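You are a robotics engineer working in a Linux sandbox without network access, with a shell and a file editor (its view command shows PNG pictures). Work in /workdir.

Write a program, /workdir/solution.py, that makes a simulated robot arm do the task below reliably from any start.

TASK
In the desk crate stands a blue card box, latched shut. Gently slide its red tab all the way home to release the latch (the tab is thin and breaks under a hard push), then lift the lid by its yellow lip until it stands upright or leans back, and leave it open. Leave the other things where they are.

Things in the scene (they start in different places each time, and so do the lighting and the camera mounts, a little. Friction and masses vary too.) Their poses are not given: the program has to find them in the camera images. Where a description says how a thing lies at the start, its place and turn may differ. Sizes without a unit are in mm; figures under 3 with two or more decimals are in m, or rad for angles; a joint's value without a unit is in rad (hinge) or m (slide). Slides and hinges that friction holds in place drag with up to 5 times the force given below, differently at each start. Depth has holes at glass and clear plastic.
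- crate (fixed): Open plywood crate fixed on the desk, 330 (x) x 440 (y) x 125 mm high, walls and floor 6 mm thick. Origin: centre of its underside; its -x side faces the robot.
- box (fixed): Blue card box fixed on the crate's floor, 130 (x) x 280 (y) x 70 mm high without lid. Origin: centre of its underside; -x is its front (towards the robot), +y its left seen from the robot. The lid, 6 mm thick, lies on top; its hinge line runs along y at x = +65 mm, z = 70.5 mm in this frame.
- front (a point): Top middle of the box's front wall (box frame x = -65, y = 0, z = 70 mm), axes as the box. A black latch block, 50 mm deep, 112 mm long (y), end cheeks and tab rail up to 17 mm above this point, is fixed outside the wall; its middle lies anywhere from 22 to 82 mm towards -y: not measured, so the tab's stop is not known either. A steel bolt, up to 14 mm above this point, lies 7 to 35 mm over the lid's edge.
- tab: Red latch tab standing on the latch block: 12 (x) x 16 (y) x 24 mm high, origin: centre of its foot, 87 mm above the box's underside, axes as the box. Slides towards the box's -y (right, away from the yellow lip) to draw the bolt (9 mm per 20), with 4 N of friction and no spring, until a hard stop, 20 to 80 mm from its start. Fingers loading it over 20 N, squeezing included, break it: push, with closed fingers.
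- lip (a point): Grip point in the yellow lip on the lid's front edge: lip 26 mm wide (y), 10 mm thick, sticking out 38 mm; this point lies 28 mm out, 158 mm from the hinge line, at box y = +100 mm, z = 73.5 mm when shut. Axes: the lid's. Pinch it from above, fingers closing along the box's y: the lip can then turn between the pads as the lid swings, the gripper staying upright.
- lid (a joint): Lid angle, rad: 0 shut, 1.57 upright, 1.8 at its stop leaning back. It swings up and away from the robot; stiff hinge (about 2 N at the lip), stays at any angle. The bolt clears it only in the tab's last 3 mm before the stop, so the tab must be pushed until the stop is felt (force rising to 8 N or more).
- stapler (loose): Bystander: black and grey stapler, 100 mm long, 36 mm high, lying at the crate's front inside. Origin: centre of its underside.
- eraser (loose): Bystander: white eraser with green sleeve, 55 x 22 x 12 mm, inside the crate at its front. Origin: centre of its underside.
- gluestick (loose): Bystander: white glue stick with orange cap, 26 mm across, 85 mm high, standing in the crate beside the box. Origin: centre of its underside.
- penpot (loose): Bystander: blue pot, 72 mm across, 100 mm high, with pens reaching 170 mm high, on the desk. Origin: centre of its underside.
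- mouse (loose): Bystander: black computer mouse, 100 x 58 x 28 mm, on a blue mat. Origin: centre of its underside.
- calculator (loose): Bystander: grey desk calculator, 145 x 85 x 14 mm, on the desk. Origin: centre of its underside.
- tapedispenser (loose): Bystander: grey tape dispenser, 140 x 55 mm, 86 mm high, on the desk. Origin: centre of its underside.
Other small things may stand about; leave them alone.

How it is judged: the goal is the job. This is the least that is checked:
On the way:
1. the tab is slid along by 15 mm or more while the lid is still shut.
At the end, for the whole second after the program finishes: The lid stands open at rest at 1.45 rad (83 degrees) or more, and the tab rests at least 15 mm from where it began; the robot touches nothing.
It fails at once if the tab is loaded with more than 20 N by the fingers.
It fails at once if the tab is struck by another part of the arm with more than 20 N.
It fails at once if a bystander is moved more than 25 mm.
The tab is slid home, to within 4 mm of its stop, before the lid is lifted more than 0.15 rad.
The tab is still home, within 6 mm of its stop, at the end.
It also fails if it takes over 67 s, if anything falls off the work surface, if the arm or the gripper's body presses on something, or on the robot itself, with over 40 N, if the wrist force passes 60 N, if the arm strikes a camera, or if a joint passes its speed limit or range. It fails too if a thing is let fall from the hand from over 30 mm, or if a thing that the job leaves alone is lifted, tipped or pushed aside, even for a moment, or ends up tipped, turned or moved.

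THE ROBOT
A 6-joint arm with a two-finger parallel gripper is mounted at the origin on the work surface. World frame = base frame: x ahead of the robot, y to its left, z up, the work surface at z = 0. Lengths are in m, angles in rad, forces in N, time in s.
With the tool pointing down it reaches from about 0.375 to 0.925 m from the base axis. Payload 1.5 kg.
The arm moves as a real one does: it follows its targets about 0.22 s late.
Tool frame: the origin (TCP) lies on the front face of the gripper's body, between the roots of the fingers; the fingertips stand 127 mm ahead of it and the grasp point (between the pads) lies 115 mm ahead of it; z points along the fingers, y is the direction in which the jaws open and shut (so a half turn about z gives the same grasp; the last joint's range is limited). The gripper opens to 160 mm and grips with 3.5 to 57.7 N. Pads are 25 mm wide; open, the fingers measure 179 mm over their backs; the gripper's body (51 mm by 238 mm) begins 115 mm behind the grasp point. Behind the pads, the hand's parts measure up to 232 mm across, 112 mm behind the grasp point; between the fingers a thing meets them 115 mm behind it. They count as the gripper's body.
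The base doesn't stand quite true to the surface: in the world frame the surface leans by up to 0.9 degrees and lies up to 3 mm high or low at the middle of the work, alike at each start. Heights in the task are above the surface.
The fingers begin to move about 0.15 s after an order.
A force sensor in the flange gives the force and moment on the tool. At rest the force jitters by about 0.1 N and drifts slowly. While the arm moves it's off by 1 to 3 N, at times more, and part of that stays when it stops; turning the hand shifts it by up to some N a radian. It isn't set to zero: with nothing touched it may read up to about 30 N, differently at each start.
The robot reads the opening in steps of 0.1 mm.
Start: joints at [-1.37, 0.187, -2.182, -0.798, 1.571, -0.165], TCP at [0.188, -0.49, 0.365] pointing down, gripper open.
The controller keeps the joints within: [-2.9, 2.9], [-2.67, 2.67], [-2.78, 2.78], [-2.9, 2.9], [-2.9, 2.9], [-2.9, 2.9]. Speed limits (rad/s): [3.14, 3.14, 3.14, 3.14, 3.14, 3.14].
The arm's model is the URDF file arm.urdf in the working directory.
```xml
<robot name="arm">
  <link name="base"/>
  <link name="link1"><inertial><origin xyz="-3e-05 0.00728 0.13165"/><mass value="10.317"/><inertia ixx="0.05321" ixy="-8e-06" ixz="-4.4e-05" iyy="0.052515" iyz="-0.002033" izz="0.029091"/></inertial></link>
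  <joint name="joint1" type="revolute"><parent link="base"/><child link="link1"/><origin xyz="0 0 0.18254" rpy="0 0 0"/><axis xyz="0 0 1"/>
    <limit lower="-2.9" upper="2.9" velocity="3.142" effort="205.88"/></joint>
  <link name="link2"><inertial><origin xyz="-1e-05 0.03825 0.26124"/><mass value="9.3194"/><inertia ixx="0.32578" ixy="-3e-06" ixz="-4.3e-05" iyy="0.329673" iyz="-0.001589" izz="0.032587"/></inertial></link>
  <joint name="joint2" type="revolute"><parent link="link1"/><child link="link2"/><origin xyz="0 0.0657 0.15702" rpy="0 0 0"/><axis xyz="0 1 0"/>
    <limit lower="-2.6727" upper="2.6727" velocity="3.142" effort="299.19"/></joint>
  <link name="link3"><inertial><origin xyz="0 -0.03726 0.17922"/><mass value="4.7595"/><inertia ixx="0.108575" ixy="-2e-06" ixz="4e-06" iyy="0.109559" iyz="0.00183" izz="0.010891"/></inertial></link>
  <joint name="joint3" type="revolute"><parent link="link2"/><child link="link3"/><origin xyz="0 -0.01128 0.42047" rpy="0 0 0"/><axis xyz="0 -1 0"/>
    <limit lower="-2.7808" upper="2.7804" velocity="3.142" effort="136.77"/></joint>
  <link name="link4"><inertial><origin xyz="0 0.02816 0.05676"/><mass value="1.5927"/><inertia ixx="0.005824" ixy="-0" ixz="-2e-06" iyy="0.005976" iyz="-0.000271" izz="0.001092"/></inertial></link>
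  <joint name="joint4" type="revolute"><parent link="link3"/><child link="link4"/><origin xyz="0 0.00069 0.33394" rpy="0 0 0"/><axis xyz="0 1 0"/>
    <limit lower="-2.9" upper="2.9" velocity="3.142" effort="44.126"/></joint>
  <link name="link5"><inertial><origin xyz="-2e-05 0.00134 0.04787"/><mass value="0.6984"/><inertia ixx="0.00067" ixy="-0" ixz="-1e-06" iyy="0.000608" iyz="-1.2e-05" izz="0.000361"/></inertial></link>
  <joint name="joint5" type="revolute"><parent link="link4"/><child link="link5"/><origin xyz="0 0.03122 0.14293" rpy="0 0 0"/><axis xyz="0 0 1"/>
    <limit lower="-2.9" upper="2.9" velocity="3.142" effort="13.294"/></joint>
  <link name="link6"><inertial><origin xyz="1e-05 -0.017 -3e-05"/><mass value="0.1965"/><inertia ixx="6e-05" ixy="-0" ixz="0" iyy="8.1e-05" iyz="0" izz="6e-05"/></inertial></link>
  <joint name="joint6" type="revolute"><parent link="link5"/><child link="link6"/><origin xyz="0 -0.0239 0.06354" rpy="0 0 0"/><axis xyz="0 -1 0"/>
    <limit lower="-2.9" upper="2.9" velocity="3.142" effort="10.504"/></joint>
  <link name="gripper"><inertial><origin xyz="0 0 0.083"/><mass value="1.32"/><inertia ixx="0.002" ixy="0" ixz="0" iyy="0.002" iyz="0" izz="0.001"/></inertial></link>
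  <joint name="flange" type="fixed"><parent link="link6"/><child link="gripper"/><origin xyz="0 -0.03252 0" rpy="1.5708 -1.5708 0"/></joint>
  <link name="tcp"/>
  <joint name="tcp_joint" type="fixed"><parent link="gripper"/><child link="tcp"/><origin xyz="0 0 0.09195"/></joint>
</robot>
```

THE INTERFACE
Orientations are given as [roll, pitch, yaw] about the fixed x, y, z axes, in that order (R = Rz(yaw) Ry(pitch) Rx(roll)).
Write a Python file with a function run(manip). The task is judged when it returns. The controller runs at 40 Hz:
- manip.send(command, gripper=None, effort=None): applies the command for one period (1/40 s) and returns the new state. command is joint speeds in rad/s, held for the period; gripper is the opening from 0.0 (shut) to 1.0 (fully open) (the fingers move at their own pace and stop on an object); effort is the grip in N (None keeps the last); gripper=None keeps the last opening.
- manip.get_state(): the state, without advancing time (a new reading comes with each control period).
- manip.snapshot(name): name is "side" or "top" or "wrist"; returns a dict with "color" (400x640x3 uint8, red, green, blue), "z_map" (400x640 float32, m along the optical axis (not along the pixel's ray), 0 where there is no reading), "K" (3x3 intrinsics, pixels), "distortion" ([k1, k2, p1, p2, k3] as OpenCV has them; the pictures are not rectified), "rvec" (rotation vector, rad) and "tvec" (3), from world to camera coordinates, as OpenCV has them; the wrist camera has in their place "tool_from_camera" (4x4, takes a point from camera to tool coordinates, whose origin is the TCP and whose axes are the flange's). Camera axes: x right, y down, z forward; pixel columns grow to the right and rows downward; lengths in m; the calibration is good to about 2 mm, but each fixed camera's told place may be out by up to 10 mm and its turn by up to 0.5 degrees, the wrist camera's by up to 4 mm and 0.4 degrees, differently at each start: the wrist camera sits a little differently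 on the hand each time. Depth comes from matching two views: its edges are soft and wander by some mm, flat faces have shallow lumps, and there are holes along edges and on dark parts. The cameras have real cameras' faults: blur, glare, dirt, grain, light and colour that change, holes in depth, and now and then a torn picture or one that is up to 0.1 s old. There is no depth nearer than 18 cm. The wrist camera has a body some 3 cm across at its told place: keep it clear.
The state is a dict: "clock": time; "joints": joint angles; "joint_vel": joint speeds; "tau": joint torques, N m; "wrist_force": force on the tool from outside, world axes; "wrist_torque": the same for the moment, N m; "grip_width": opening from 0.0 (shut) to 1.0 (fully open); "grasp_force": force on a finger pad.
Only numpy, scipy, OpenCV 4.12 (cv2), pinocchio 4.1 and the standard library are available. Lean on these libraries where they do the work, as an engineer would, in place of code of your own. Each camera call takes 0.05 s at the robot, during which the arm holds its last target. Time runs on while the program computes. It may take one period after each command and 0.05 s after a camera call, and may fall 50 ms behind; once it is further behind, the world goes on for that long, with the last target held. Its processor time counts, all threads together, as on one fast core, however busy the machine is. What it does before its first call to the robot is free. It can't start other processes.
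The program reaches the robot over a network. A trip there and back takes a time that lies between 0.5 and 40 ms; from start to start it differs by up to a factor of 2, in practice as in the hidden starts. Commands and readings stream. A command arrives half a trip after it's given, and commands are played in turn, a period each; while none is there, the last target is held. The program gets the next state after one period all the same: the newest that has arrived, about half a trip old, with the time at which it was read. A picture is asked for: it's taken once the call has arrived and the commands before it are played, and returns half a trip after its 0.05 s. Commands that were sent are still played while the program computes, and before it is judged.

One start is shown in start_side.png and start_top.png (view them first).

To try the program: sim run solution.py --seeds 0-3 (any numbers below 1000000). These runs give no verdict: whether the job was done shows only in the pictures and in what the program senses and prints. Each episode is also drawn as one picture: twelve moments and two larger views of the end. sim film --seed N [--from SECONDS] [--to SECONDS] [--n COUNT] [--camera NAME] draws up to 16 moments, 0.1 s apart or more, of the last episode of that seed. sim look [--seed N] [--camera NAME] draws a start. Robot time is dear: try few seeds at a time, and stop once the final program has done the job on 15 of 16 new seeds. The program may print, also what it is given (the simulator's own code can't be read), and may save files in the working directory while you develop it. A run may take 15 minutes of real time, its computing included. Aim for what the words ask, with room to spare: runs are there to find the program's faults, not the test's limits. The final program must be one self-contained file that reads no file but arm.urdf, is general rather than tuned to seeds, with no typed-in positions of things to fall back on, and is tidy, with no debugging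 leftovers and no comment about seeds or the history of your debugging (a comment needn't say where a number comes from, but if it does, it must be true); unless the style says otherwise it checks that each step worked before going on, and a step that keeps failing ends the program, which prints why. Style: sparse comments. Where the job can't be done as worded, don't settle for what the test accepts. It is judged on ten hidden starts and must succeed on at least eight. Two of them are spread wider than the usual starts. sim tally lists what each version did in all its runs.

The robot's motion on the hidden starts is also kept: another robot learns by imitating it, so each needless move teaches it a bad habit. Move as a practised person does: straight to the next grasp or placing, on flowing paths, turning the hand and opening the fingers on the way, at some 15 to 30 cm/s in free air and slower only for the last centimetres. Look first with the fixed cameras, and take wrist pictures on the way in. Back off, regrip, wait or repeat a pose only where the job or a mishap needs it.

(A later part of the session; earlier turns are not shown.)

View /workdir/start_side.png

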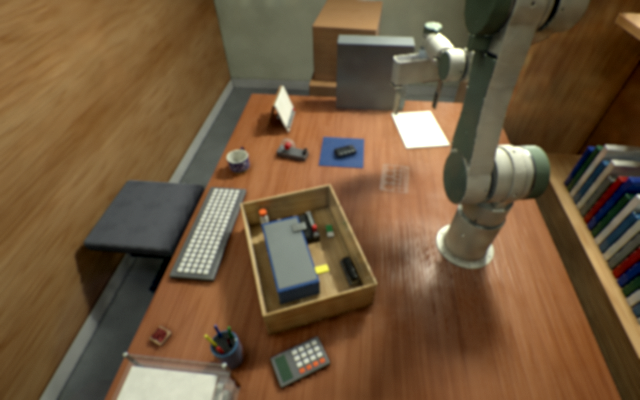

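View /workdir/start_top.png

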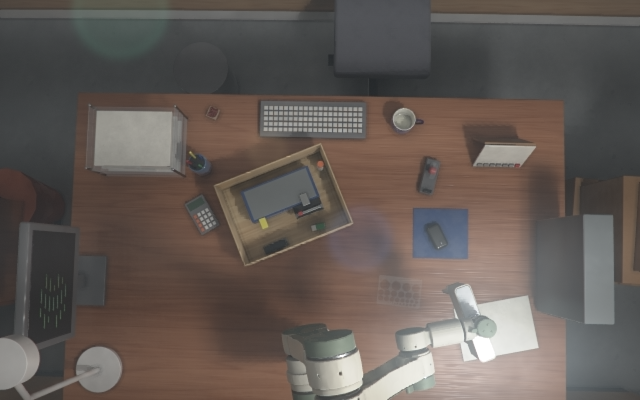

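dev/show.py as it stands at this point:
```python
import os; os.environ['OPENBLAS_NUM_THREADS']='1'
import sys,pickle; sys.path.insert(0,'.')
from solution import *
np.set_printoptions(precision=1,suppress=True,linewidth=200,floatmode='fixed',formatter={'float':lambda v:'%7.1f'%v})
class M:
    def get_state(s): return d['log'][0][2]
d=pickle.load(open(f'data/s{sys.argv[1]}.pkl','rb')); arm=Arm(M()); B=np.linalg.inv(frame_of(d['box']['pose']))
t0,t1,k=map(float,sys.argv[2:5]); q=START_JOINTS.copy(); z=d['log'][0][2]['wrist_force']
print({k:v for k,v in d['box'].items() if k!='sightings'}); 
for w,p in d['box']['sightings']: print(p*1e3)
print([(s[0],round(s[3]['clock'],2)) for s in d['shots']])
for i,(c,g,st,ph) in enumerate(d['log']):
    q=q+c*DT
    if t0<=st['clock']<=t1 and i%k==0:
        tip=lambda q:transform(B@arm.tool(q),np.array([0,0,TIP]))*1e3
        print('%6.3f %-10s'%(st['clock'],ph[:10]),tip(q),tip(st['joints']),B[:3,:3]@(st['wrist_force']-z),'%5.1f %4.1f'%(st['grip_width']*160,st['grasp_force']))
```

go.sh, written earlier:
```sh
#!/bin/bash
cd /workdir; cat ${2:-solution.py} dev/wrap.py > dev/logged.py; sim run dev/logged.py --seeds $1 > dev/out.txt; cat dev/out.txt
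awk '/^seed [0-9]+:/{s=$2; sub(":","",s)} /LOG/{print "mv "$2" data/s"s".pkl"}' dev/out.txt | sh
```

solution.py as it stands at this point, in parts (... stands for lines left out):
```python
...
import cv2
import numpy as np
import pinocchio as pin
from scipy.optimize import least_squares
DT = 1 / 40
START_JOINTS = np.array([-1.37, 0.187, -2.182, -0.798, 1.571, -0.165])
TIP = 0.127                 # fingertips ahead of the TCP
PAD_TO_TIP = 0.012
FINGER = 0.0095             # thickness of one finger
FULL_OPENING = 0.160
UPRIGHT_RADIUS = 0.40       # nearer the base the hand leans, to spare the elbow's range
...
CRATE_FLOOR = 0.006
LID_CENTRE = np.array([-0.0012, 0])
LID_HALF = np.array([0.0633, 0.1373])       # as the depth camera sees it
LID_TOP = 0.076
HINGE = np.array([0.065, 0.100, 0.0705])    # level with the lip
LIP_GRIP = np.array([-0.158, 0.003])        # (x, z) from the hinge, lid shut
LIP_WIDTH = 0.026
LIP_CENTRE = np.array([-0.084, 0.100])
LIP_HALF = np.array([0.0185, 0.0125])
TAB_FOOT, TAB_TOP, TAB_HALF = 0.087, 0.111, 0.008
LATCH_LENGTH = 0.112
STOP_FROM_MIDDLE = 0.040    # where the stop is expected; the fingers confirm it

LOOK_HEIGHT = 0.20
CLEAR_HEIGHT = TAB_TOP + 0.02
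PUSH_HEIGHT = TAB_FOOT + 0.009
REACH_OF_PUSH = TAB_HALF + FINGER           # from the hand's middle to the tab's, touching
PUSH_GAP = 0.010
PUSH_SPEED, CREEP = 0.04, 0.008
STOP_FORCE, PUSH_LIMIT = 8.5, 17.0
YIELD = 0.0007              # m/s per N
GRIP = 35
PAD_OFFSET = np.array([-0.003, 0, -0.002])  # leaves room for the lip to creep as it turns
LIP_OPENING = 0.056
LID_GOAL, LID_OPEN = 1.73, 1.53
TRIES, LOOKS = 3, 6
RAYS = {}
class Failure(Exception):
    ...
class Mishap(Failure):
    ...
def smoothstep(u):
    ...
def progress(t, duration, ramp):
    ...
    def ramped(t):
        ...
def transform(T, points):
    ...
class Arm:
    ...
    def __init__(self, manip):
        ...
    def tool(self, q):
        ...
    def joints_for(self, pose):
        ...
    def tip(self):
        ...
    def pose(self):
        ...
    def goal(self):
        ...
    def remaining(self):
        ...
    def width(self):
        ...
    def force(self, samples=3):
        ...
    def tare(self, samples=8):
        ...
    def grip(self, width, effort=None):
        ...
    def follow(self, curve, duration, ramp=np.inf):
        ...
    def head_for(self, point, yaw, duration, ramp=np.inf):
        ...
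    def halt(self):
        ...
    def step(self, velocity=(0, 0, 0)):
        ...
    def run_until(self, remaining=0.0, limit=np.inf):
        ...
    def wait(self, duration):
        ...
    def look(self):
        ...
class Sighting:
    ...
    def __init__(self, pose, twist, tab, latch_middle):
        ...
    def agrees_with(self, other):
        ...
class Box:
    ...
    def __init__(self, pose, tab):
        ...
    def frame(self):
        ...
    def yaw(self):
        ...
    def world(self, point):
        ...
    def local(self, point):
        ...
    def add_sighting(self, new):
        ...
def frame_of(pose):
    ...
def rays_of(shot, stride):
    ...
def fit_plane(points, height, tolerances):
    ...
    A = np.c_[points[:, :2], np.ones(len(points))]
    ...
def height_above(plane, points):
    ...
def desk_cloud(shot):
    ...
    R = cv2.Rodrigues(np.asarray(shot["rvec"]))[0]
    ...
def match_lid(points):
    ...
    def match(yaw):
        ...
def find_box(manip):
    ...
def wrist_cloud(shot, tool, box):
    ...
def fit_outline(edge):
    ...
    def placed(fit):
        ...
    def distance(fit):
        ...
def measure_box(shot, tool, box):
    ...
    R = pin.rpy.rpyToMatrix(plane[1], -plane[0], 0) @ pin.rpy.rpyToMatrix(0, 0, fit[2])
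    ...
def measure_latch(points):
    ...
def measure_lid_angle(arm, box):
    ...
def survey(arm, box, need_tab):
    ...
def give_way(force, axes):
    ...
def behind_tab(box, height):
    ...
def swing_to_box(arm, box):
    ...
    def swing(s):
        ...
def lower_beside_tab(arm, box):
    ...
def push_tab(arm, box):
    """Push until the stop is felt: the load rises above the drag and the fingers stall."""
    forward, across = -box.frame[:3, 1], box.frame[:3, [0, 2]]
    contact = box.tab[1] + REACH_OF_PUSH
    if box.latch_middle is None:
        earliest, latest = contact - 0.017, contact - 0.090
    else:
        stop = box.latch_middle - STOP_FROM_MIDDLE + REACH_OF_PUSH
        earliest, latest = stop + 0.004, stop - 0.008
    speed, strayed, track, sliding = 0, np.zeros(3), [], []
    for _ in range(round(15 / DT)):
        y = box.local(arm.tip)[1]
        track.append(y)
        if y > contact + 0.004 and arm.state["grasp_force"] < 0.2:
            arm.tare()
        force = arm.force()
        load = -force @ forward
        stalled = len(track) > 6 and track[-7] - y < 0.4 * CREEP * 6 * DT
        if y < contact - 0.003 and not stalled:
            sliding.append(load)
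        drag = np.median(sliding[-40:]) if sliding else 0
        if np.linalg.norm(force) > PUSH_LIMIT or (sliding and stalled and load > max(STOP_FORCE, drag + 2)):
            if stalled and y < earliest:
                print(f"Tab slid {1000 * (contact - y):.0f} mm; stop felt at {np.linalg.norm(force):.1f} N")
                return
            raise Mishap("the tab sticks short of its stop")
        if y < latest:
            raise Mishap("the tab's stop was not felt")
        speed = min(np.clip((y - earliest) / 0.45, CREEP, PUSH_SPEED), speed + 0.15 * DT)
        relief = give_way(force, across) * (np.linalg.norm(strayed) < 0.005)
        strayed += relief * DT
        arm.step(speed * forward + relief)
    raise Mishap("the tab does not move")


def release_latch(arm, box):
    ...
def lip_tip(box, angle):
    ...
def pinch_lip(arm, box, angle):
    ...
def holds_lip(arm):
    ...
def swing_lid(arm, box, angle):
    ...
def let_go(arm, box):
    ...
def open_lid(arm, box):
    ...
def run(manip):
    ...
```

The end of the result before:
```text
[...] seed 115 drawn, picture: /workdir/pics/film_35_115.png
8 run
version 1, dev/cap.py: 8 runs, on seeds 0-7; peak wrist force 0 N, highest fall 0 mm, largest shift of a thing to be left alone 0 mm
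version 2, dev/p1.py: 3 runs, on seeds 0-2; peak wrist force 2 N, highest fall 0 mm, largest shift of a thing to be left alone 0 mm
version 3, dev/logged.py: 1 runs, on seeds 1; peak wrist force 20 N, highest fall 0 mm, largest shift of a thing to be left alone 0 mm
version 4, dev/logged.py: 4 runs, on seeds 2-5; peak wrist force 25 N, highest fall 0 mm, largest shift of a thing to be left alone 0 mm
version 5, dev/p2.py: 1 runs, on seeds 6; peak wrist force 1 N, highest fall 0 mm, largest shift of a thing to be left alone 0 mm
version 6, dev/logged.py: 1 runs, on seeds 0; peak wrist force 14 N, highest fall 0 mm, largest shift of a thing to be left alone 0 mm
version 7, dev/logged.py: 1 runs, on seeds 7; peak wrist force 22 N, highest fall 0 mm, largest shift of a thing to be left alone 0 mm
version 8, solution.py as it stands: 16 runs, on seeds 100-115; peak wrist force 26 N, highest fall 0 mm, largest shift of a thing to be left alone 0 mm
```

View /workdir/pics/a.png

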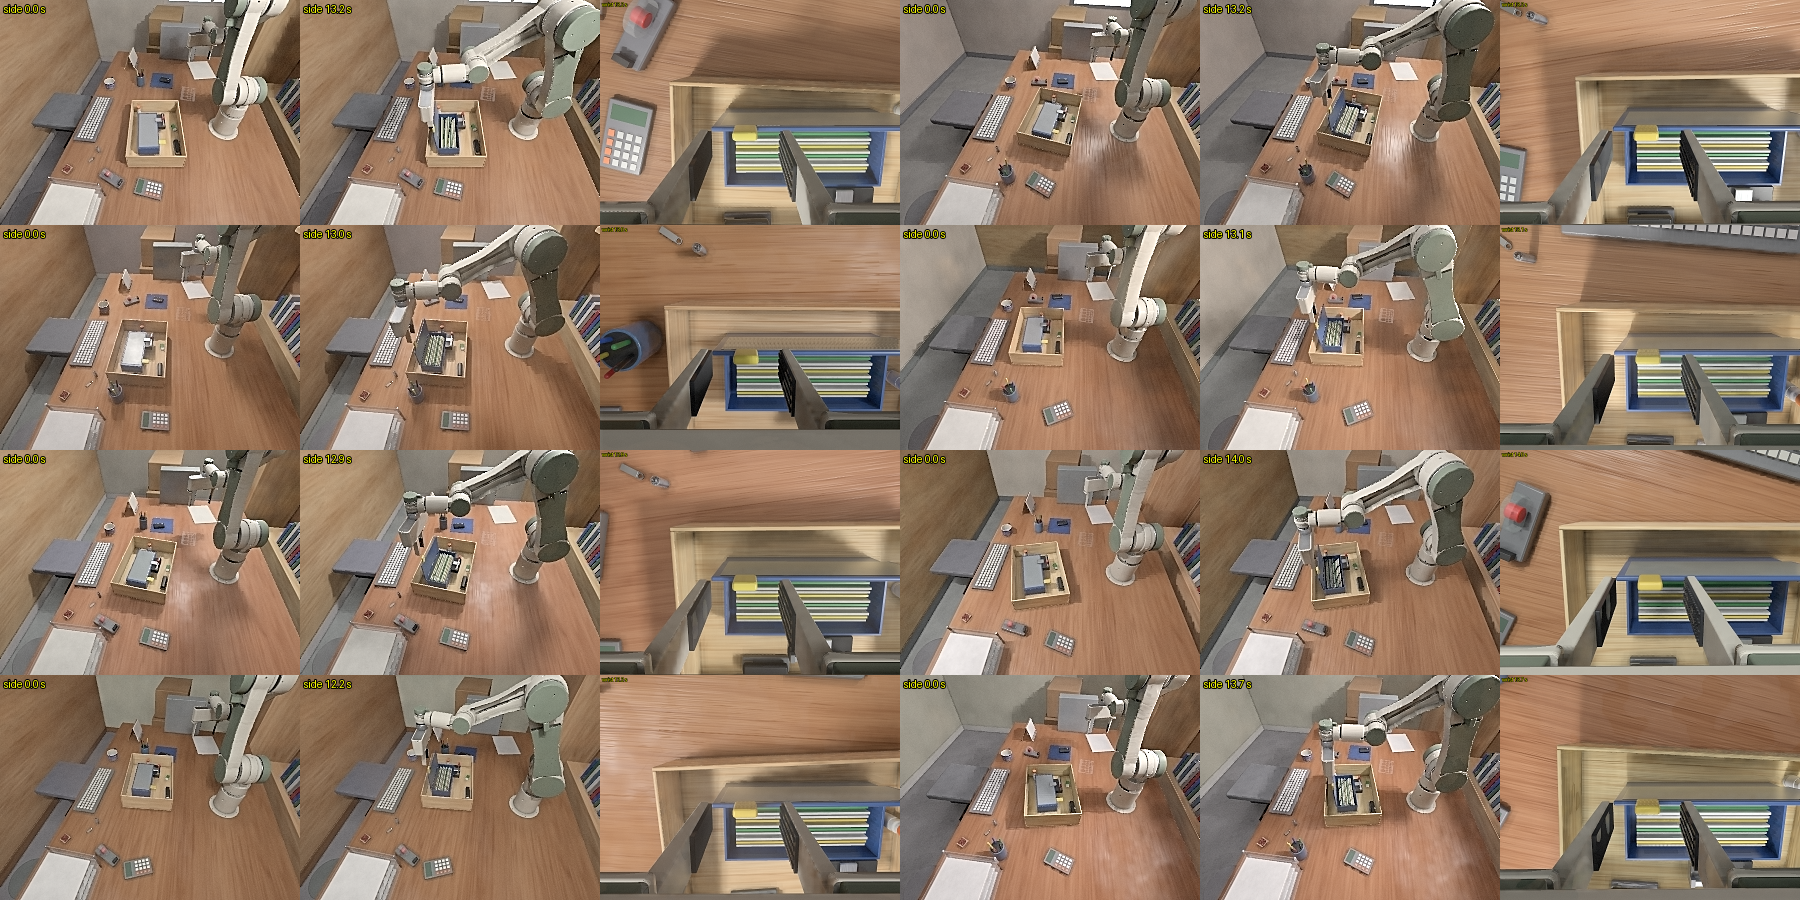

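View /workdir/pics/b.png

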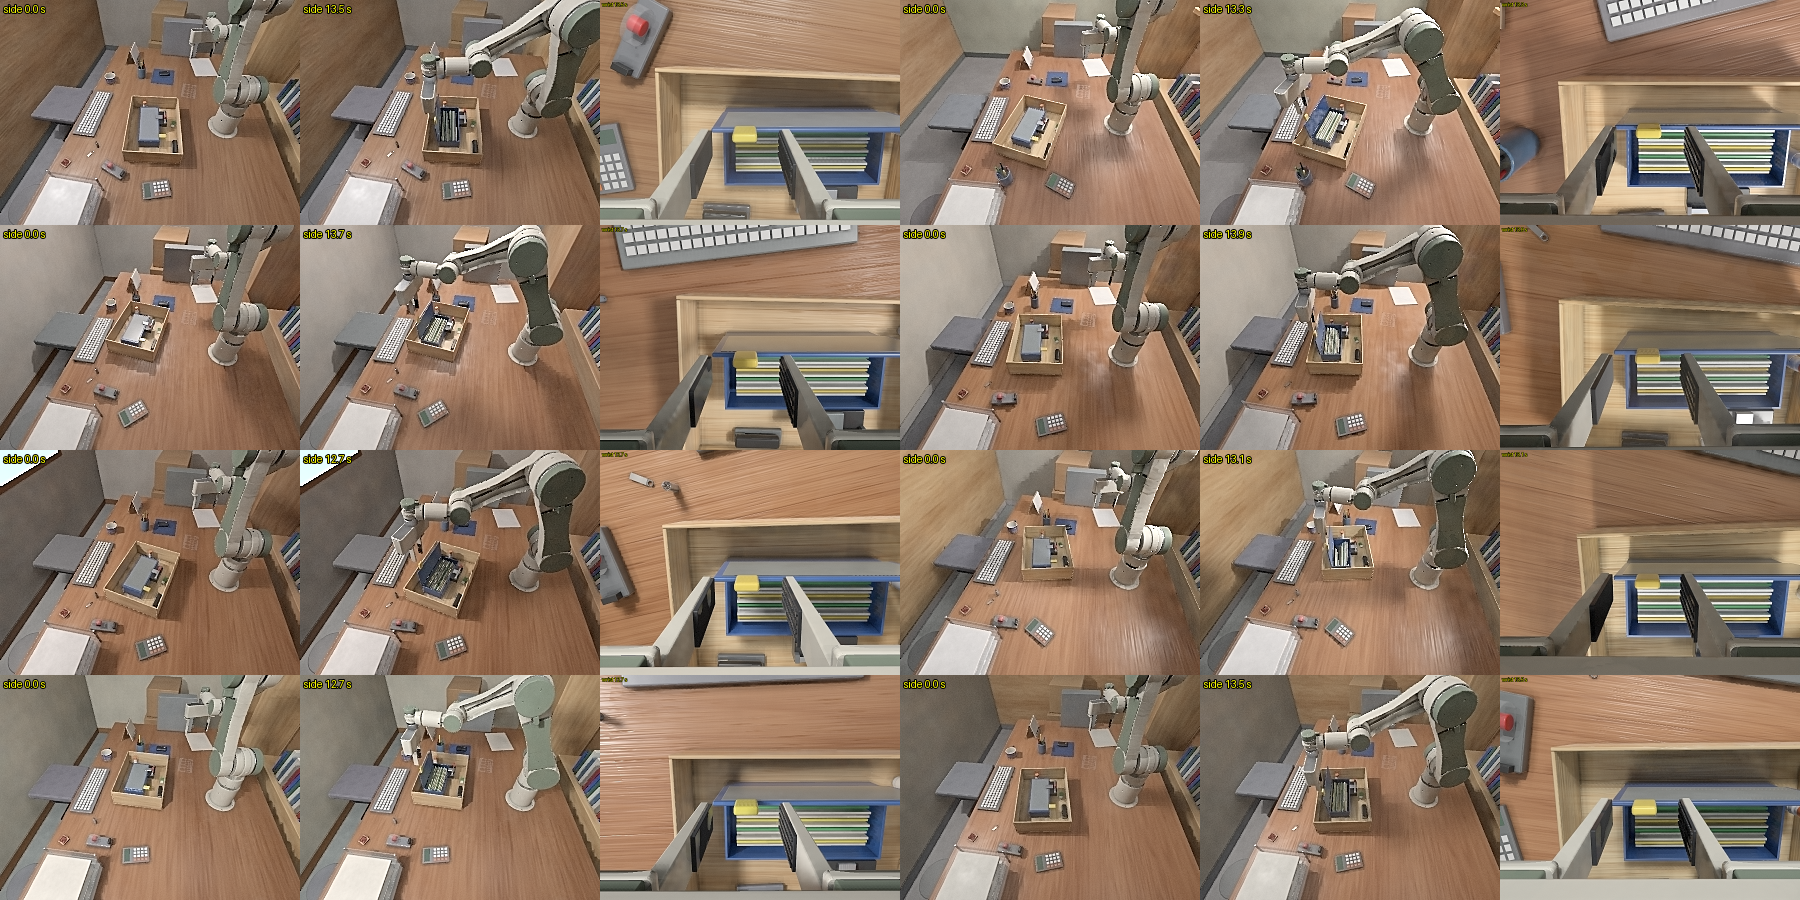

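```bash
cd /workdir; dev/go.sh 114; python3 dev/sum.py 114; python3 dev/show.py 114 3.2 6.4 2
```

```text
seed 114: ran (12.57 s, 0.09 s of it while the program computed)
  peaks (forces smoothed over 0.04 s; joint_speed as a share of its limit): {'wrist_N': 23.72, 'joint_speed': 0.21}
  printed:
    Tab slid 46 mm; stop felt at 13.7 N
    Lid left open at 1.65 rad
    LOG data/r_2221860840.pkl
seed 114 drawn, picture: /workdir/pics/film_36_114.png
1 run
s114 box [596. -77.] yaw -2 q3 -2.38 shots 4 dSight [-1.  -1.8  2.4] | contact err 0.3 travel 47 stop err 0.1 z 96-97 drag 4.2 pk2G 12.2 pkF 18.4 | grip at [-95.1 100.5  60.7] swingF 24 T 11.2
{'pose': array([    0.6,    -0.1,     0.0,     0.0,     0.0,    -0.0]), 'tab': array([   -0.1,    -0.1]), 'tab_confirmed': True, 'latch_middle': np.float64(-0.07462267368197163), 'camera_offset': np.float64(7.506629178402353e-05)}
[  595.3   -78.5     5.1     2.8     7.4   -34.1]
[  596.3   -76.7     2.7     2.7     7.7   -32.3]
[('top', 0.05), ('wrist', 2.02), ('wrist', 2.73), ('wrist', 11.28)]
 3.225 lower_besi [ -102.7   -40.7   100.7] [ -101.4   -41.5   120.0] [   -1.2     2.8    -0.1]   0.4  0.0
 3.275 lower_besi [ -102.6   -40.6    98.2] [ -101.4   -41.3   115.0] [   -1.6     3.4    -0.5]   0.4  0.0
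 3.325 lower_besi [ -102.6   -40.6    96.7] [ -101.4   -41.1   110.3] [   -1.0     2.0    -1.4]   0.4  0.0
 3.375 push_tab   [ -102.6   -40.9    96.1] [ -101.5   -41.0   106.2] [   -0.8     2.3    -0.9]   0.4  0.0
 3.425 push_tab   [ -102.6   -41.6    96.0] [ -101.7   -40.9   102.9] [   -1.3     2.3     0.2]   0.4  0.0
 3.475 push_tab   [ -102.6   -42.6    96.0] [ -101.9   -40.8   100.5] [   -0.3     3.0    -0.5]   0.4  0.0
 3.525 push_tab   [ -102.6   -44.0    96.0] [ -102.0   -40.8    99.0] [   -1.5     3.1     0.1]   0.4  0.0
 3.575 push_tab   [ -102.6   -45.8    96.0] [ -101.8   -40.9    98.1] [   -1.6     3.9     0.7]   0.4  0.0
 3.625 push_tab   [ -102.6   -47.8    96.0] [ -101.7   -41.6    97.7] [   -1.2     3.2     0.3]   0.4  0.0
 3.675 push_tab   [ -102.6   -49.8    96.0] [ -101.7   -42.9    97.5] [   -1.4     3.1     0.1]   0.4  0.0
 3.725 push_tab   [ -102.6   -51.8    96.0] [ -102.0   -44.3    97.1] [   -1.3     3.4    -0.2]   0.4  0.0
 3.775 push_tab   [ -102.6   -53.8    96.0] [ -102.5   -45.8    96.7] [   -1.7     3.5     0.3]   0.4  0.0
 3.825 push_tab   [ -102.6   -55.8    96.0] [ -102.7   -47.6    96.5] [   -2.0     3.3    -0.2]   0.4  0.0
 3.875 push_tab   [ -102.6   -57.8    96.0] [ -102.5   -49.7    96.5] [   -2.2     3.6     0.0]   0.4  0.0
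 3.925 push_tab   [ -102.6   -59.8    96.0] [ -102.2   -50.6    96.5] [   -4.3     7.2     3.6]   0.4  2.1
 3.975 push_tab   [ -102.7   -61.8    96.0] [ -102.2   -52.2    96.5] [   -4.3     7.2     4.2]   0.4  2.2
 4.025 push_tab   [ -102.7   -63.8    96.1] [ -102.2   -54.5    96.4] [   -4.1     7.0     3.9]   0.4  2.2
 4.075 push_tab   [ -102.8   -65.8    96.2] [ -102.2   -56.7    96.4] [   -4.1     8.2     3.2]   0.4  2.1
 4.125 push_tab   [ -102.8   -67.8    96.3] [ -102.2   -58.8    96.4] [   -3.4     7.1     3.8]   0.4  2.2
 4.175 push_tab   [ -102.9   -69.8    96.4] [ -102.2   -61.0    96.4] [   -2.6     7.1     3.9]   0.4  2.1
 4.225 push_tab   [ -102.9   -71.8    96.5] [ -102.2   -63.1    96.4] [   -2.3     6.9     2.7]   0.4  2.1
 4.275 push_tab   [ -102.9   -73.8    96.6] [ -102.3   -65.2    96.5] [   -1.9     7.1     2.4]   0.4  2.1
 4.325 push_tab   [ -102.9   -75.8    96.6] [ -102.3   -67.2    96.5] [   -2.2     6.9     2.1]   0.4  2.1
 4.375 push_tab   [ -102.9   -77.8    96.6] [ -102.3   -69.2    96.5] [   -1.6     8.0     0.4]   0.4  2.1
 4.425 push_tab   [ -102.9   -79.8    96.6] [ -102.3   -71.2    96.5] [   -1.5     6.9     0.4]   0.4  2.1
 4.475 push_tab   [ -102.9   -81.8    96.6] [ -102.4   -73.2    96.5] [    0.2     7.1    -0.3]   0.4  2.1
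 4.525 push_tab   [ -102.9   -83.8    96.6] [ -102.4   -75.2    96.6] [    0.8     6.9    -0.3]   0.4  2.1
 4.575 push_tab   [ -102.8   -85.7    96.6] [ -102.4   -77.2    96.6] [    0.3     6.6    -0.2]   0.4  2.1
 4.625 push_tab   [ -102.8   -87.4    96.6] [ -102.4   -79.3    96.6] [    0.9     6.7    -0.2]   0.4  2.1
 4.675 push_tab   [ -102.8   -88.9    96.6] [ -102.4   -81.3    96.6] [    1.1     7.2    -0.4]   0.4  2.1
 4.725 push_tab   [ -102.7   -90.2    96.6] [ -102.5   -83.3    96.6] [    0.3     7.5    -0.6]   0.4  2.1
 4.775 push_tab   [ -102.7   -91.2    96.6] [ -102.5   -85.1    96.7] [    1.1     7.0    -1.1]   0.4  2.1
 4.825 push_tab   [ -102.6   -92.0    96.6] [ -102.5   -86.7    96.7] [    1.2     6.5    -0.8]   0.4  2.1
 4.875 push_tab   [ -102.6   -92.7    96.6] [ -102.5   -88.2    96.7] [    1.4     6.9    -1.4]   0.4  2.1
 4.925 push_tab   [ -102.5   -93.2    96.6] [ -102.5   -89.5    96.7] [    1.3     6.8    -1.1]   0.4  2.0
 4.975 push_tab   [ -102.4   -93.6    96.6] [ -102.5   -90.6    96.7] [    1.0     7.1    -1.1]   0.4  2.0
 5.025 push_tab   [ -102.4   -94.0    96.6] [ -102.5   -91.6    96.7] [    0.7     7.0    -0.9]   0.4  2.0
 5.075 push_tab   [ -102.3   -94.4    96.6] [ -102.5   -92.3    96.7] [    0.6     7.2    -0.6]   0.4  2.0
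 5.125 push_tab   [ -102.3   -94.8    96.6] [ -102.5   -93.0    96.7] [   -0.3     6.6    -0.0]   0.4  2.0
 5.175 push_tab   [ -102.3   -95.2    96.6] [ -102.5   -93.6    96.7] [   -0.2     6.3     0.3]   0.4  2.0
 5.225 push_tab   [ -102.3   -95.6    96.6] [ -102.5   -94.1    96.7] [   -0.9     6.7    -0.0]   0.4  2.0
 5.275 push_tab   [ -102.3   -96.0    96.6] [ -102.5   -94.6    96.6] [   -1.2     6.9     0.5]   0.4  2.0
 5.325 push_tab   [ -102.3   -96.4    96.6] [ -102.5   -95.1    96.6] [   -1.1     7.0     0.4]   0.4  2.0
 5.375 push_tab   [ -102.3   -96.8    96.6] [ -102.5   -95.5    96.7] [   -1.7     7.1     1.3]   0.4  2.0
 5.425 push_tab   [ -102.3   -97.2    96.6] [ -102.5   -96.0    96.7] [   -2.0     7.1     1.1]   0.4  2.0
 5.475 push_tab   [ -102.3   -97.6    96.6] [ -102.5   -96.4    96.7] [   -2.1     7.2     1.2]   0.4  2.0
 5.525 push_tab   [ -102.3   -98.0    96.6] [ -102.5   -96.9    96.7] [   -2.2     6.9     1.3]   0.4  2.0
 5.575 push_tab   [ -102.3   -98.4    96.6] [ -102.4   -97.0    96.6] [   -3.5     8.4     3.4]   0.4  2.8
 5.625 push_tab   [ -102.3   -98.8    96.7] [ -102.4   -97.0    96.6] [   -4.4     9.8     5.1]   0.4  3.3
 5.675 push_tab   [ -102.3   -99.2    96.8] [ -102.4   -97.0    96.6] [   -5.5    10.5     6.1]   0.4  3.8
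 5.725 push_tab   [ -102.4   -99.6    97.0] [ -102.4   -97.0    96.6] [   -5.9    11.3     8.2]   0.4  4.3
 5.775 push_tab   [ -102.5  -100.0    97.2] [ -102.3   -97.0    96.6] [   -6.5    12.1     9.4]   0.4  4.8
 5.825 pinch_lip  [ -102.6  -100.2    97.3] [ -102.3   -97.0    96.6] [   -6.8    13.1    10.8]   0.4  5.3
 5.875 pinch_lip  [ -102.6   -99.7    97.3] [ -102.3   -97.0    96.6] [   -7.7    13.9    12.5]   0.4  5.9
 5.925 pinch_lip  [ -102.5   -98.0    97.4] [ -102.3   -97.0    96.6] [   -7.9    14.5    13.1]   0.4  6.1
 5.975 pinch_lip  [ -102.4   -94.5    97.4] [ -102.3   -97.0    96.6] [   -6.9    14.4    11.1]   0.4  5.9
 6.025 pinch_lip  [ -102.2   -88.8    97.6] [ -102.4   -97.0    96.7] [   -5.8    13.2     8.7]   0.4  5.4
 6.075 pinch_lip  [ -102.0   -81.0    97.7] [ -102.4   -97.0    96.7] [   -3.3     9.9     3.5]   0.4  3.6
 6.125 pinch_lip  [ -101.7   -71.0    97.9] [ -102.7   -96.9    96.8] [   -0.5     2.9    -1.0]   0.4  0.6
 6.175 pinch_lip  [ -101.3   -59.2    98.2] [ -102.7   -94.9    97.3] [   -2.4    -0.1    -0.1]   0.4  0.0
 6.225 pinch_lip  [ -100.9   -46.2    98.4] [ -102.0   -88.4    97.6] [   -1.8     1.6    -0.6]   0.4  0.0
 6.275 pinch_lip  [ -100.5   -32.8    98.7] [ -101.7   -79.8    97.7] [   -1.1     1.5     1.0]   0.4  0.0
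 6.325 pinch_lip  [ -100.0   -19.3    99.0] [ -101.5   -69.8    97.9] [   -1.7     2.0     0.0]   0.4  0.0
 6.375 pinch_lip  [  -99.6    -5.8    99.3] [ -101.0   -58.7    98.1] [   -2.5     2.3    -0.8]   4.9  0.0
```

```bash
cd /workdir; python3 - <<'E'
s=open('solution.py').read()
def R(a,b):
    global s
    assert s.count(a)==1,a
    s=s.replace(a,b)
R("PUSH_SPEED, CREEP = 0.04, 0.008","PUSH_SPEED, CREEP = 0.04, 0.006")
R("STOP_FORCE, PUSH_LIMIT = 8.5, 17.0","STOP_FORCE, PUSH_LIMIT = 8.0, 17.0")
R("""        load = -force @ forward
""","""        # The pad reading is half the push on one finger's back, and quicker than the smoothed wrist force.
        load = max(2 * arm.state["grasp_force"], -force @ forward)
""")
R("""stop felt at {np.linalg.norm(force):.1f} N")
""","""stop felt at {load:.1f} N"
                      f" ({np.linalg.norm(force):.1f} N with friction)")
                arm.head_for(arm.goal[:3] - 0.006 * forward, box.yaw, 0.15)
""")
R("earliest, latest = stop + 0.004, stop - 0.008","earliest, latest = stop + 0.004, stop - 0.008")
R("np.clip((y - earliest) / 0.45, CREEP","np.clip((y - earliest + 0.001) / 0.45, CREEP")
open('solution.py','w').write(s)
E
dev/go.sh 113-114; python3 dev/sum.py 113 114; python3 dev/show.py 114 5 6.3 2
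```

```text
seed 113: ran (13.01 s, 0.1 s of it while the program computed)
  peaks (forces smoothed over 0.04 s; joint_speed as a share of its limit): {'wrist_N': 15.04, 'joint_speed': 0.23}
  printed:
    Tab slid 63 mm; stop felt at 8.1 N (8.7 N with friction)
    Lid left open at 1.68 rad
    LOG data/r_2222265511.pkl
seed 114: ran (12.5 s, 0.09 s of it while the program computed)
  peaks (forces smoothed over 0.04 s; joint_speed as a share of its limit): {'wrist_N': 23.71, 'joint_speed': 0.21}
  printed:
    Tab slid 46 mm; stop felt at 8.1 N (10.3 N with friction)
    Lid left open at 1.65 rad
    LOG data/r_2222252998.pkl
seed 113 drawn, picture: /workdir/pics/film_38_113.png
seed 114 drawn, picture: /workdir/pics/film_38_114.png
2 run
s113 box [601. -62.] yaw 12 q3 -2.44 shots 4 dSight [1.  1.6 0.2] | contact err 0.3 travel 63 stop err 0.2 z 97-97 drag 4.2 pk2G 9.7 pkF 12.1 | grip at [-95.1 100.2  60.7] swingF 16 T 11.7
s114 box [596. -77.] yaw -2 q3 -2.38 shots 4 dSight [-1.  -1.8  2.4] | contact err 0.3 travel 47 stop err 0.1 z 96-97 drag 4.2 pk2G 9.4 pkF 13.3 | grip at [-95.1 100.5  60.7] swingF 24 T 11.2
{'pose': array([    0.6,    -0.1,     0.0,     0.0,     0.0,    -0.0]), 'tab': array([   -0.1,    -0.1]), 'tab_confirmed': True, 'latch_middle': np.float64(-0.07462267368197163), 'camera_offset': np.float64(7.506629178402353e-05)}
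[  595.3   -78.5     5.1     2.8     7.4   -34.1]
[  596.3   -76.7     2.7     2.7     7.7   -32.3]
[('top', 0.05), ('wrist', 2.02), ('wrist', 2.73), ('wrist', 11.2)]
 5.025 push_tab   [ -102.4   -94.7    96.6] [ -102.5   -92.2    96.7] [    0.7     7.0    -0.9]   0.4  2.0
 5.075 push_tab   [ -102.3   -95.0    96.6] [ -102.5   -93.0    96.7] [    0.6     7.1    -0.6]   0.4  2.0
 5.125 push_tab   [ -102.3   -95.3    96.6] [ -102.5   -93.7    96.7] [   -0.3     6.6    -0.1]   0.4  2.0
 5.175 push_tab   [ -102.3   -95.6    96.6] [ -102.5   -94.2    96.7] [   -0.2     6.3     0.2]   0.4  2.0
 5.225 push_tab   [ -102.3   -95.9    96.6] [ -102.5   -94.7    96.7] [   -0.8     6.7    -0.1]   0.4  2.0
 5.275 push_tab   [ -102.3   -96.2    96.6] [ -102.5   -95.1    96.6] [   -1.2     6.9     0.5]   0.4  2.0
 5.325 push_tab   [ -102.3   -96.5    96.6] [ -102.5   -95.5    96.6] [   -1.1     6.9     0.4]   0.4  2.0
 5.375 push_tab   [ -102.3   -96.8    96.6] [ -102.5   -95.9    96.7] [   -1.6     7.0     1.2]   0.4  2.0
 5.425 push_tab   [ -102.3   -97.1    96.6] [ -102.5   -96.3    96.7] [   -1.9     7.1     1.0]   0.4  2.0
 5.475 push_tab   [ -102.3   -97.4    96.6] [ -102.5   -96.6    96.7] [   -2.0     7.2     1.2]   0.4  2.0
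 5.525 push_tab   [ -102.3   -97.7    96.6] [ -102.5   -96.9    96.7] [   -2.2     6.9     1.2]   0.4  2.0
 5.575 push_tab   [ -102.3   -98.0    96.6] [ -102.4   -97.0    96.6] [   -3.1     8.2     2.8]   0.4  2.6
 5.625 push_tab   [ -102.3   -98.3    96.7] [ -102.4   -97.0    96.6] [   -4.0     9.4     4.5]   0.4  3.1
 5.675 push_tab   [ -102.3   -98.6    96.8] [ -102.4   -97.0    96.6] [   -4.9     9.8     5.2]   0.4  3.5
 5.725 push_tab   [ -102.4   -98.9    96.9] [ -102.4   -97.0    96.6] [   -5.1    10.4     6.8]   0.4  3.9
 5.775 pinch_lip  [ -102.4   -98.9    97.0] [ -102.4   -97.0    96.6] [   -5.5    11.0     7.7]   0.4  4.3
 5.825 pinch_lip  [ -102.4   -95.5    97.0] [ -102.4   -97.0    96.6] [   -5.7    11.7     8.7]   0.4  4.6
 5.875 pinch_lip  [ -102.4   -91.0    97.0] [ -102.4   -97.0    96.6] [   -6.0    11.7     9.1]   0.4  4.6
 5.925 pinch_lip  [ -102.3   -87.3    97.1] [ -102.4   -97.0    96.6] [   -5.8    10.4     8.3]   0.4  4.2
 5.975 pinch_lip  [ -102.1   -81.7    97.3] [ -102.5   -96.9    96.6] [   -1.7     5.6     1.8]   0.4  1.6
 6.025 pinch_lip  [ -101.8   -73.8    97.4] [ -102.8   -96.7    96.8] [   -1.5     0.9     0.2]   0.4  0.0
 6.075 pinch_lip  [ -101.5   -63.8    97.7] [ -102.5   -93.5    97.0] [   -1.5     2.1     0.6]   0.4  0.0
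 6.125 pinch_lip  [ -101.1   -52.1    97.9] [ -102.2   -87.8    97.1] [   -1.6     1.2     0.1]   0.4  0.0
 6.175 pinch_lip  [ -100.7   -39.1    98.3] [ -102.0   -80.9    97.2] [   -2.2     0.7    -0.2]   0.4  0.0
 6.225 pinch_lip  [ -100.3   -25.6    98.6] [ -101.7   -72.2    97.4] [   -2.2     1.9    -0.8]   0.4  0.0
 6.275 pinch_lip  [  -99.8   -12.1    98.9] [ -101.2   -62.1    97.7] [   -0.9     2.0     1.1]   1.9  0.0
```

```bash
cd /workdir; sim run solution.py --seeds 200-207 | grep -v drawn; sim run solution.py --seeds 208-215 | grep -v drawn; python3 - <<'E'
import cv2,glob,numpy as np
t=[]
for s in range(200,216):
    im=cv2.imread(glob.glob(f'pics/film_*_{s}.png')[0])
    t.append(np.hstack([im[450:675,900:],cv2.resize(im[675:,:600],(300,225))]))
t+= [t[0]*0]*2
cv2.imwrite('pics/a.png',np.vstack([np.hstack(t[i:i+3]) for i in range(0,18,3)]))
E
sim tally solution.py | tail -3; grep -n "#\|print" solution.py; awk 'length>120' solution.py
```

View /workdir/pics/a.png

```text
seed 200: ran (13.83 s, 0.07 s of it while the program computed)
  peaks (forces smoothed over 0.04 s; joint_speed as a share of its limit): {'wrist_N': 21.31, 'joint_speed': 0.22}
  printed:
    Tab slid 78 mm; stop felt at 8.2 N (10.2 N with friction)
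    Lid left open at 1.66 rad
seed 201: ran (13.82 s, 0.08 s of it while the program computed)
  peaks (forces smoothed over 0.04 s; joint_speed as a share of its limit): {'wrist_N': 15.22, 'joint_speed': 0.24}
  printed:
    Tab slid 71 mm; stop felt at 8.2 N (7.6 N with friction)
    Lid left open at 1.68 rad
seed 202: ran (13.0 s, 0.09 s of it while the program computed)
  peaks (forces smoothed over 0.04 s; joint_speed as a share of its limit): {'wrist_N': 24.84, 'joint_speed': 0.24}
  printed:
    Tab slid 48 mm; stop felt at 8.1 N (8.5 N with friction)
    Lid left open at 1.65 rad
seed 203: ran (12.89 s, 0.08 s of it while the program computed)
  peaks (forces smoothed over 0.04 s; joint_speed as a share of its limit): {'wrist_N': 20.52, 'joint_speed': 0.22}
  printed:
    Tab slid 35 mm; stop felt at 8.2 N (8.0 N with friction)
    Lid left open at 1.67 rad
seed 204: ran (14.23 s, 0.07 s of it while the program computed)
  peaks (forces smoothed over 0.04 s; joint_speed as a share of its limit): {'wrist_N': 25.38, 'joint_speed': 0.2}
  printed:
    Tab slid 74 mm; stop felt at 8.2 N (8.2 N with friction)
    Lid left open at 1.64 rad
seed 205: ran (13.57 s, 0.06 s of it while the program computed)
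  peaks (forces smoothed over 0.04 s; joint_speed as a share of its limit): {'wrist_N': 19.85, 'joint_speed': 0.19}
  printed:
    Tab slid 54 mm; stop felt at 8.2 N (8.0 N with friction)
    Lid left open at 1.66 rad
seed 206: ran (12.33 s, 0.07 s of it while the program computed)
  peaks (forces smoothed over 0.04 s; joint_speed as a share of its limit): {'wrist_N': 18.46, 'joint_speed': 0.21}
  printed:
    Tab slid 27 mm; stop felt at 8.0 N (9.2 N with friction)
    Lid left open at 1.67 rad
seed 207: ran (12.73 s, 0.07 s of it while the program computed)
  peaks (forces smoothed over 0.04 s; joint_speed as a share of its limit): {'wrist_N': 15.04, 'joint_speed': 0.21}
  printed:
    Tab slid 45 mm; stop felt at 8.3 N (11.3 N with friction)
    Lid left open at 1.68 rad
8 run
seed 208: ran (14.27 s, 0.09 s of it while the program computed)
  peaks (forces smoothed over 0.04 s; joint_speed as a share of its limit): {'wrist_N': 15.64, 'joint_speed': 0.19}
  printed:
    Tab slid 77 mm; stop felt at 8.2 N (8.8 N with friction)
    Lid left open at 1.66 rad
seed 209: ran (13.82 s, 0.09 s of it while the program computed)
  peaks (forces smoothed over 0.04 s; joint_speed as a share of its limit): {'wrist_N': 24.18, 'joint_speed': 0.22}
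  printed:
    Tab slid 78 mm; stop felt at 8.0 N (7.9 N with friction)
    Lid left open at 1.63 rad
seed 210: ran (12.3 s, 0.09 s of it while the program computed)
  peaks (forces smoothed over 0.04 s; joint_speed as a share of its limit): {'wrist_N': 20.62, 'joint_speed': 0.29}
  printed:
    Tab slid 26 mm; stop felt at 8.3 N (11.7 N with friction)
    Lid left open at 1.66 rad
seed 211: ran (12.94 s, 0.08 s of it while the program computed)
  peaks (forces smoothed over 0.04 s; joint_speed as a share of its limit): {'wrist_N': 24.66, 'joint_speed': 0.24}
  printed:
    Tab slid 49 mm; stop felt at 8.1 N (7.9 N with friction)
    Lid left open at 1.64 rad
seed 212: ran (12.77 s, 0.06 s of it while the program computed)
  peaks (forces smoothed over 0.04 s; joint_speed as a share of its limit): {'wrist_N': 31.05, 'joint_speed': 0.21}
  printed:
    Tab slid 45 mm; stop felt at 8.3 N (10.0 N with friction)
    Lid left open at 1.62 rad
seed 213: ran (14.0 s, 0.07 s of it while the program computed)
  peaks (forces smoothed over 0.04 s; joint_speed as a share of its limit): {'wrist_N': 16.86, 'joint_speed': 0.18}
  printed:
    Tab slid 62 mm; stop felt at 8.5 N (8.6 N with friction)
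    Lid left open at 1.66 rad
seed 214: ran (12.17 s, 0.07 s of it while the program computed)
  peaks (forces smoothed over 0.04 s; joint_speed as a share of its limit): {'wrist_N': 17.51, 'joint_speed': 0.29}
  printed:
    Tab slid 24 mm; stop felt at 8.0 N (8.4 N with friction)
    Lid left open at 1.67 rad
seed 215: ran (13.51 s, 0.07 s of it while the program computed)
  peaks (forces smoothed over 0.04 s; joint_speed as a share of its limit): {'wrist_N': 22.71, 'joint_speed': 0.21}
  printed:
    Tab slid 67 mm; stop felt at 8.0 N (7.8 N with friction)
    Lid left open at 1.65 rad
8 run
version 9, dev/logged.py: 1 runs, on seeds 114; peak wrist force 24 N, highest fall 0 mm, largest shift of a thing to be left alone 0 mm
version 10, dev/logged.py: 2 runs, on seeds 113-114; peak wrist force 24 N, highest fall 0 mm, largest shift of a thing to be left alone 0 mm
version 11, solution.py as it stands: 16 runs, on seeds 200-215; peak wrist force 31 N, highest fall 0 mm, largest shift of a thing to be left alone 0 mm
9:TIP = 0.127                 # fingertips ahead of the TCP
11:FINGER = 0.0095             # thickness of one finger
13:UPRIGHT_RADIUS = 0.40       # nearer the base the hand leans, to spare the elbow's range
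15:# Box frame: origin in the middle of the underside, -x to the front.
18:LID_HALF = np.array([0.0633, 0.1373])       # as the depth camera sees it
20:HINGE = np.array([0.065, 0.100, 0.0705])    # level with the lip
21:LIP_GRIP = np.array([-0.158, 0.003])        # (x, z) from the hinge, lid shut
27:STOP_FROM_MIDDLE = 0.040    # where the stop is expected; the fingers confirm it
32:REACH_OF_PUSH = TAB_HALF + FINGER           # from the hand's middle to the tab's, touching
36:YIELD = 0.0007              # m/s per N
38:PAD_OFFSET = np.array([-0.003, 0, -0.002])  # leaves room for the lip to creep as it turns
194:        self.pose = pose        # x, y, z, roll, pitch, yaw
321:        # The closed fingertips show how far the camera sits aside from its told place.
461:    # A large correction is made above the tab, not slantwise through it.
486:        # The pad reading is half the push on one finger's back, and quicker than the smoothed wrist force.
494:                print(f"Tab slid {1000 * (contact - y):.0f} mm; stop felt at {load:.1f} N"
515:            print("Tab:", mishap)
538:    # The fingers open only once they are clear of the tab.
592:            print("Lid:", mishap)
609:        print(f"Lid left open at {open_lid(arm, box):.2f} rad")
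611:        print("Stopped:", failure)
```

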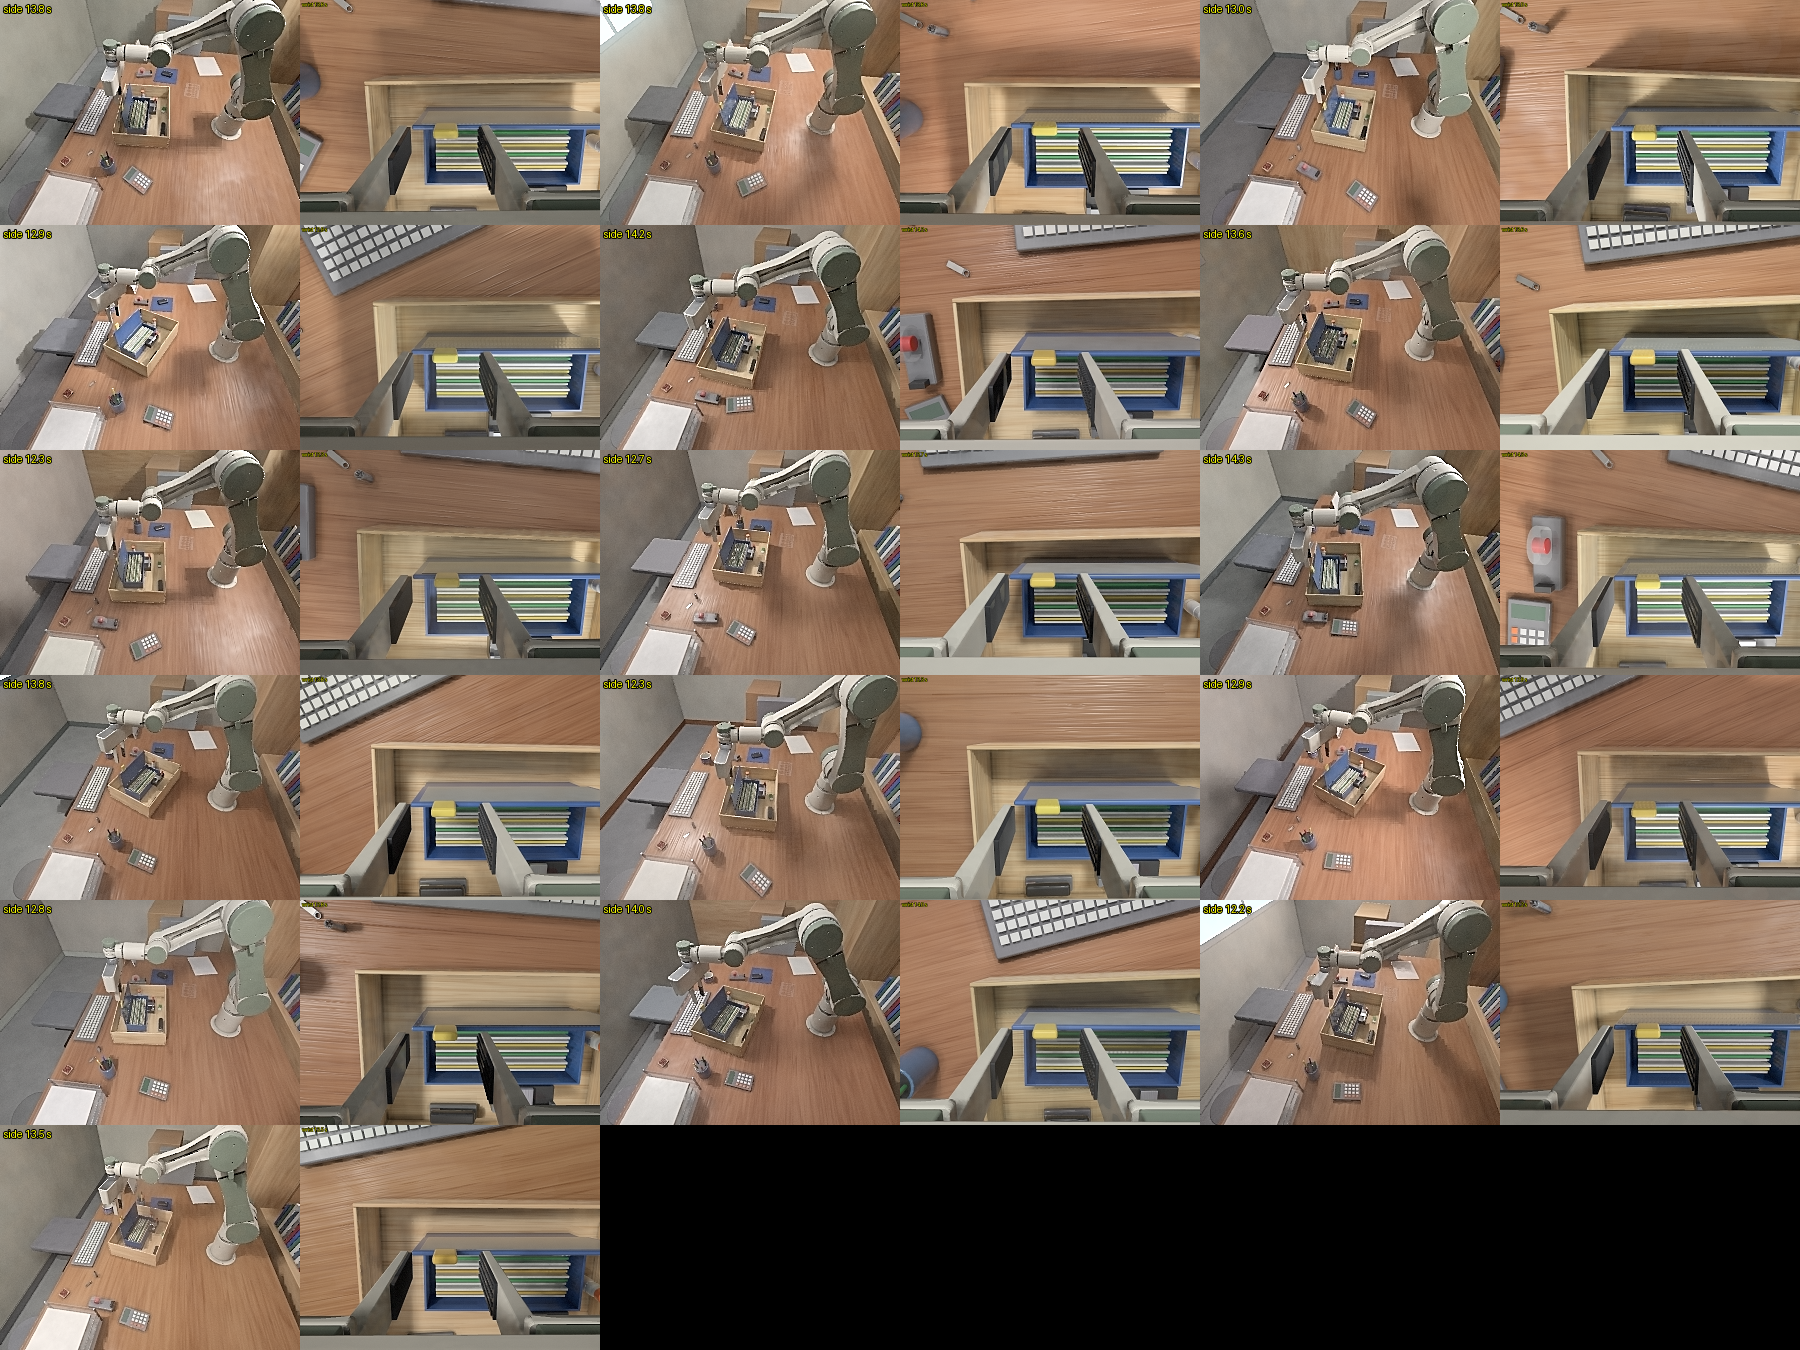

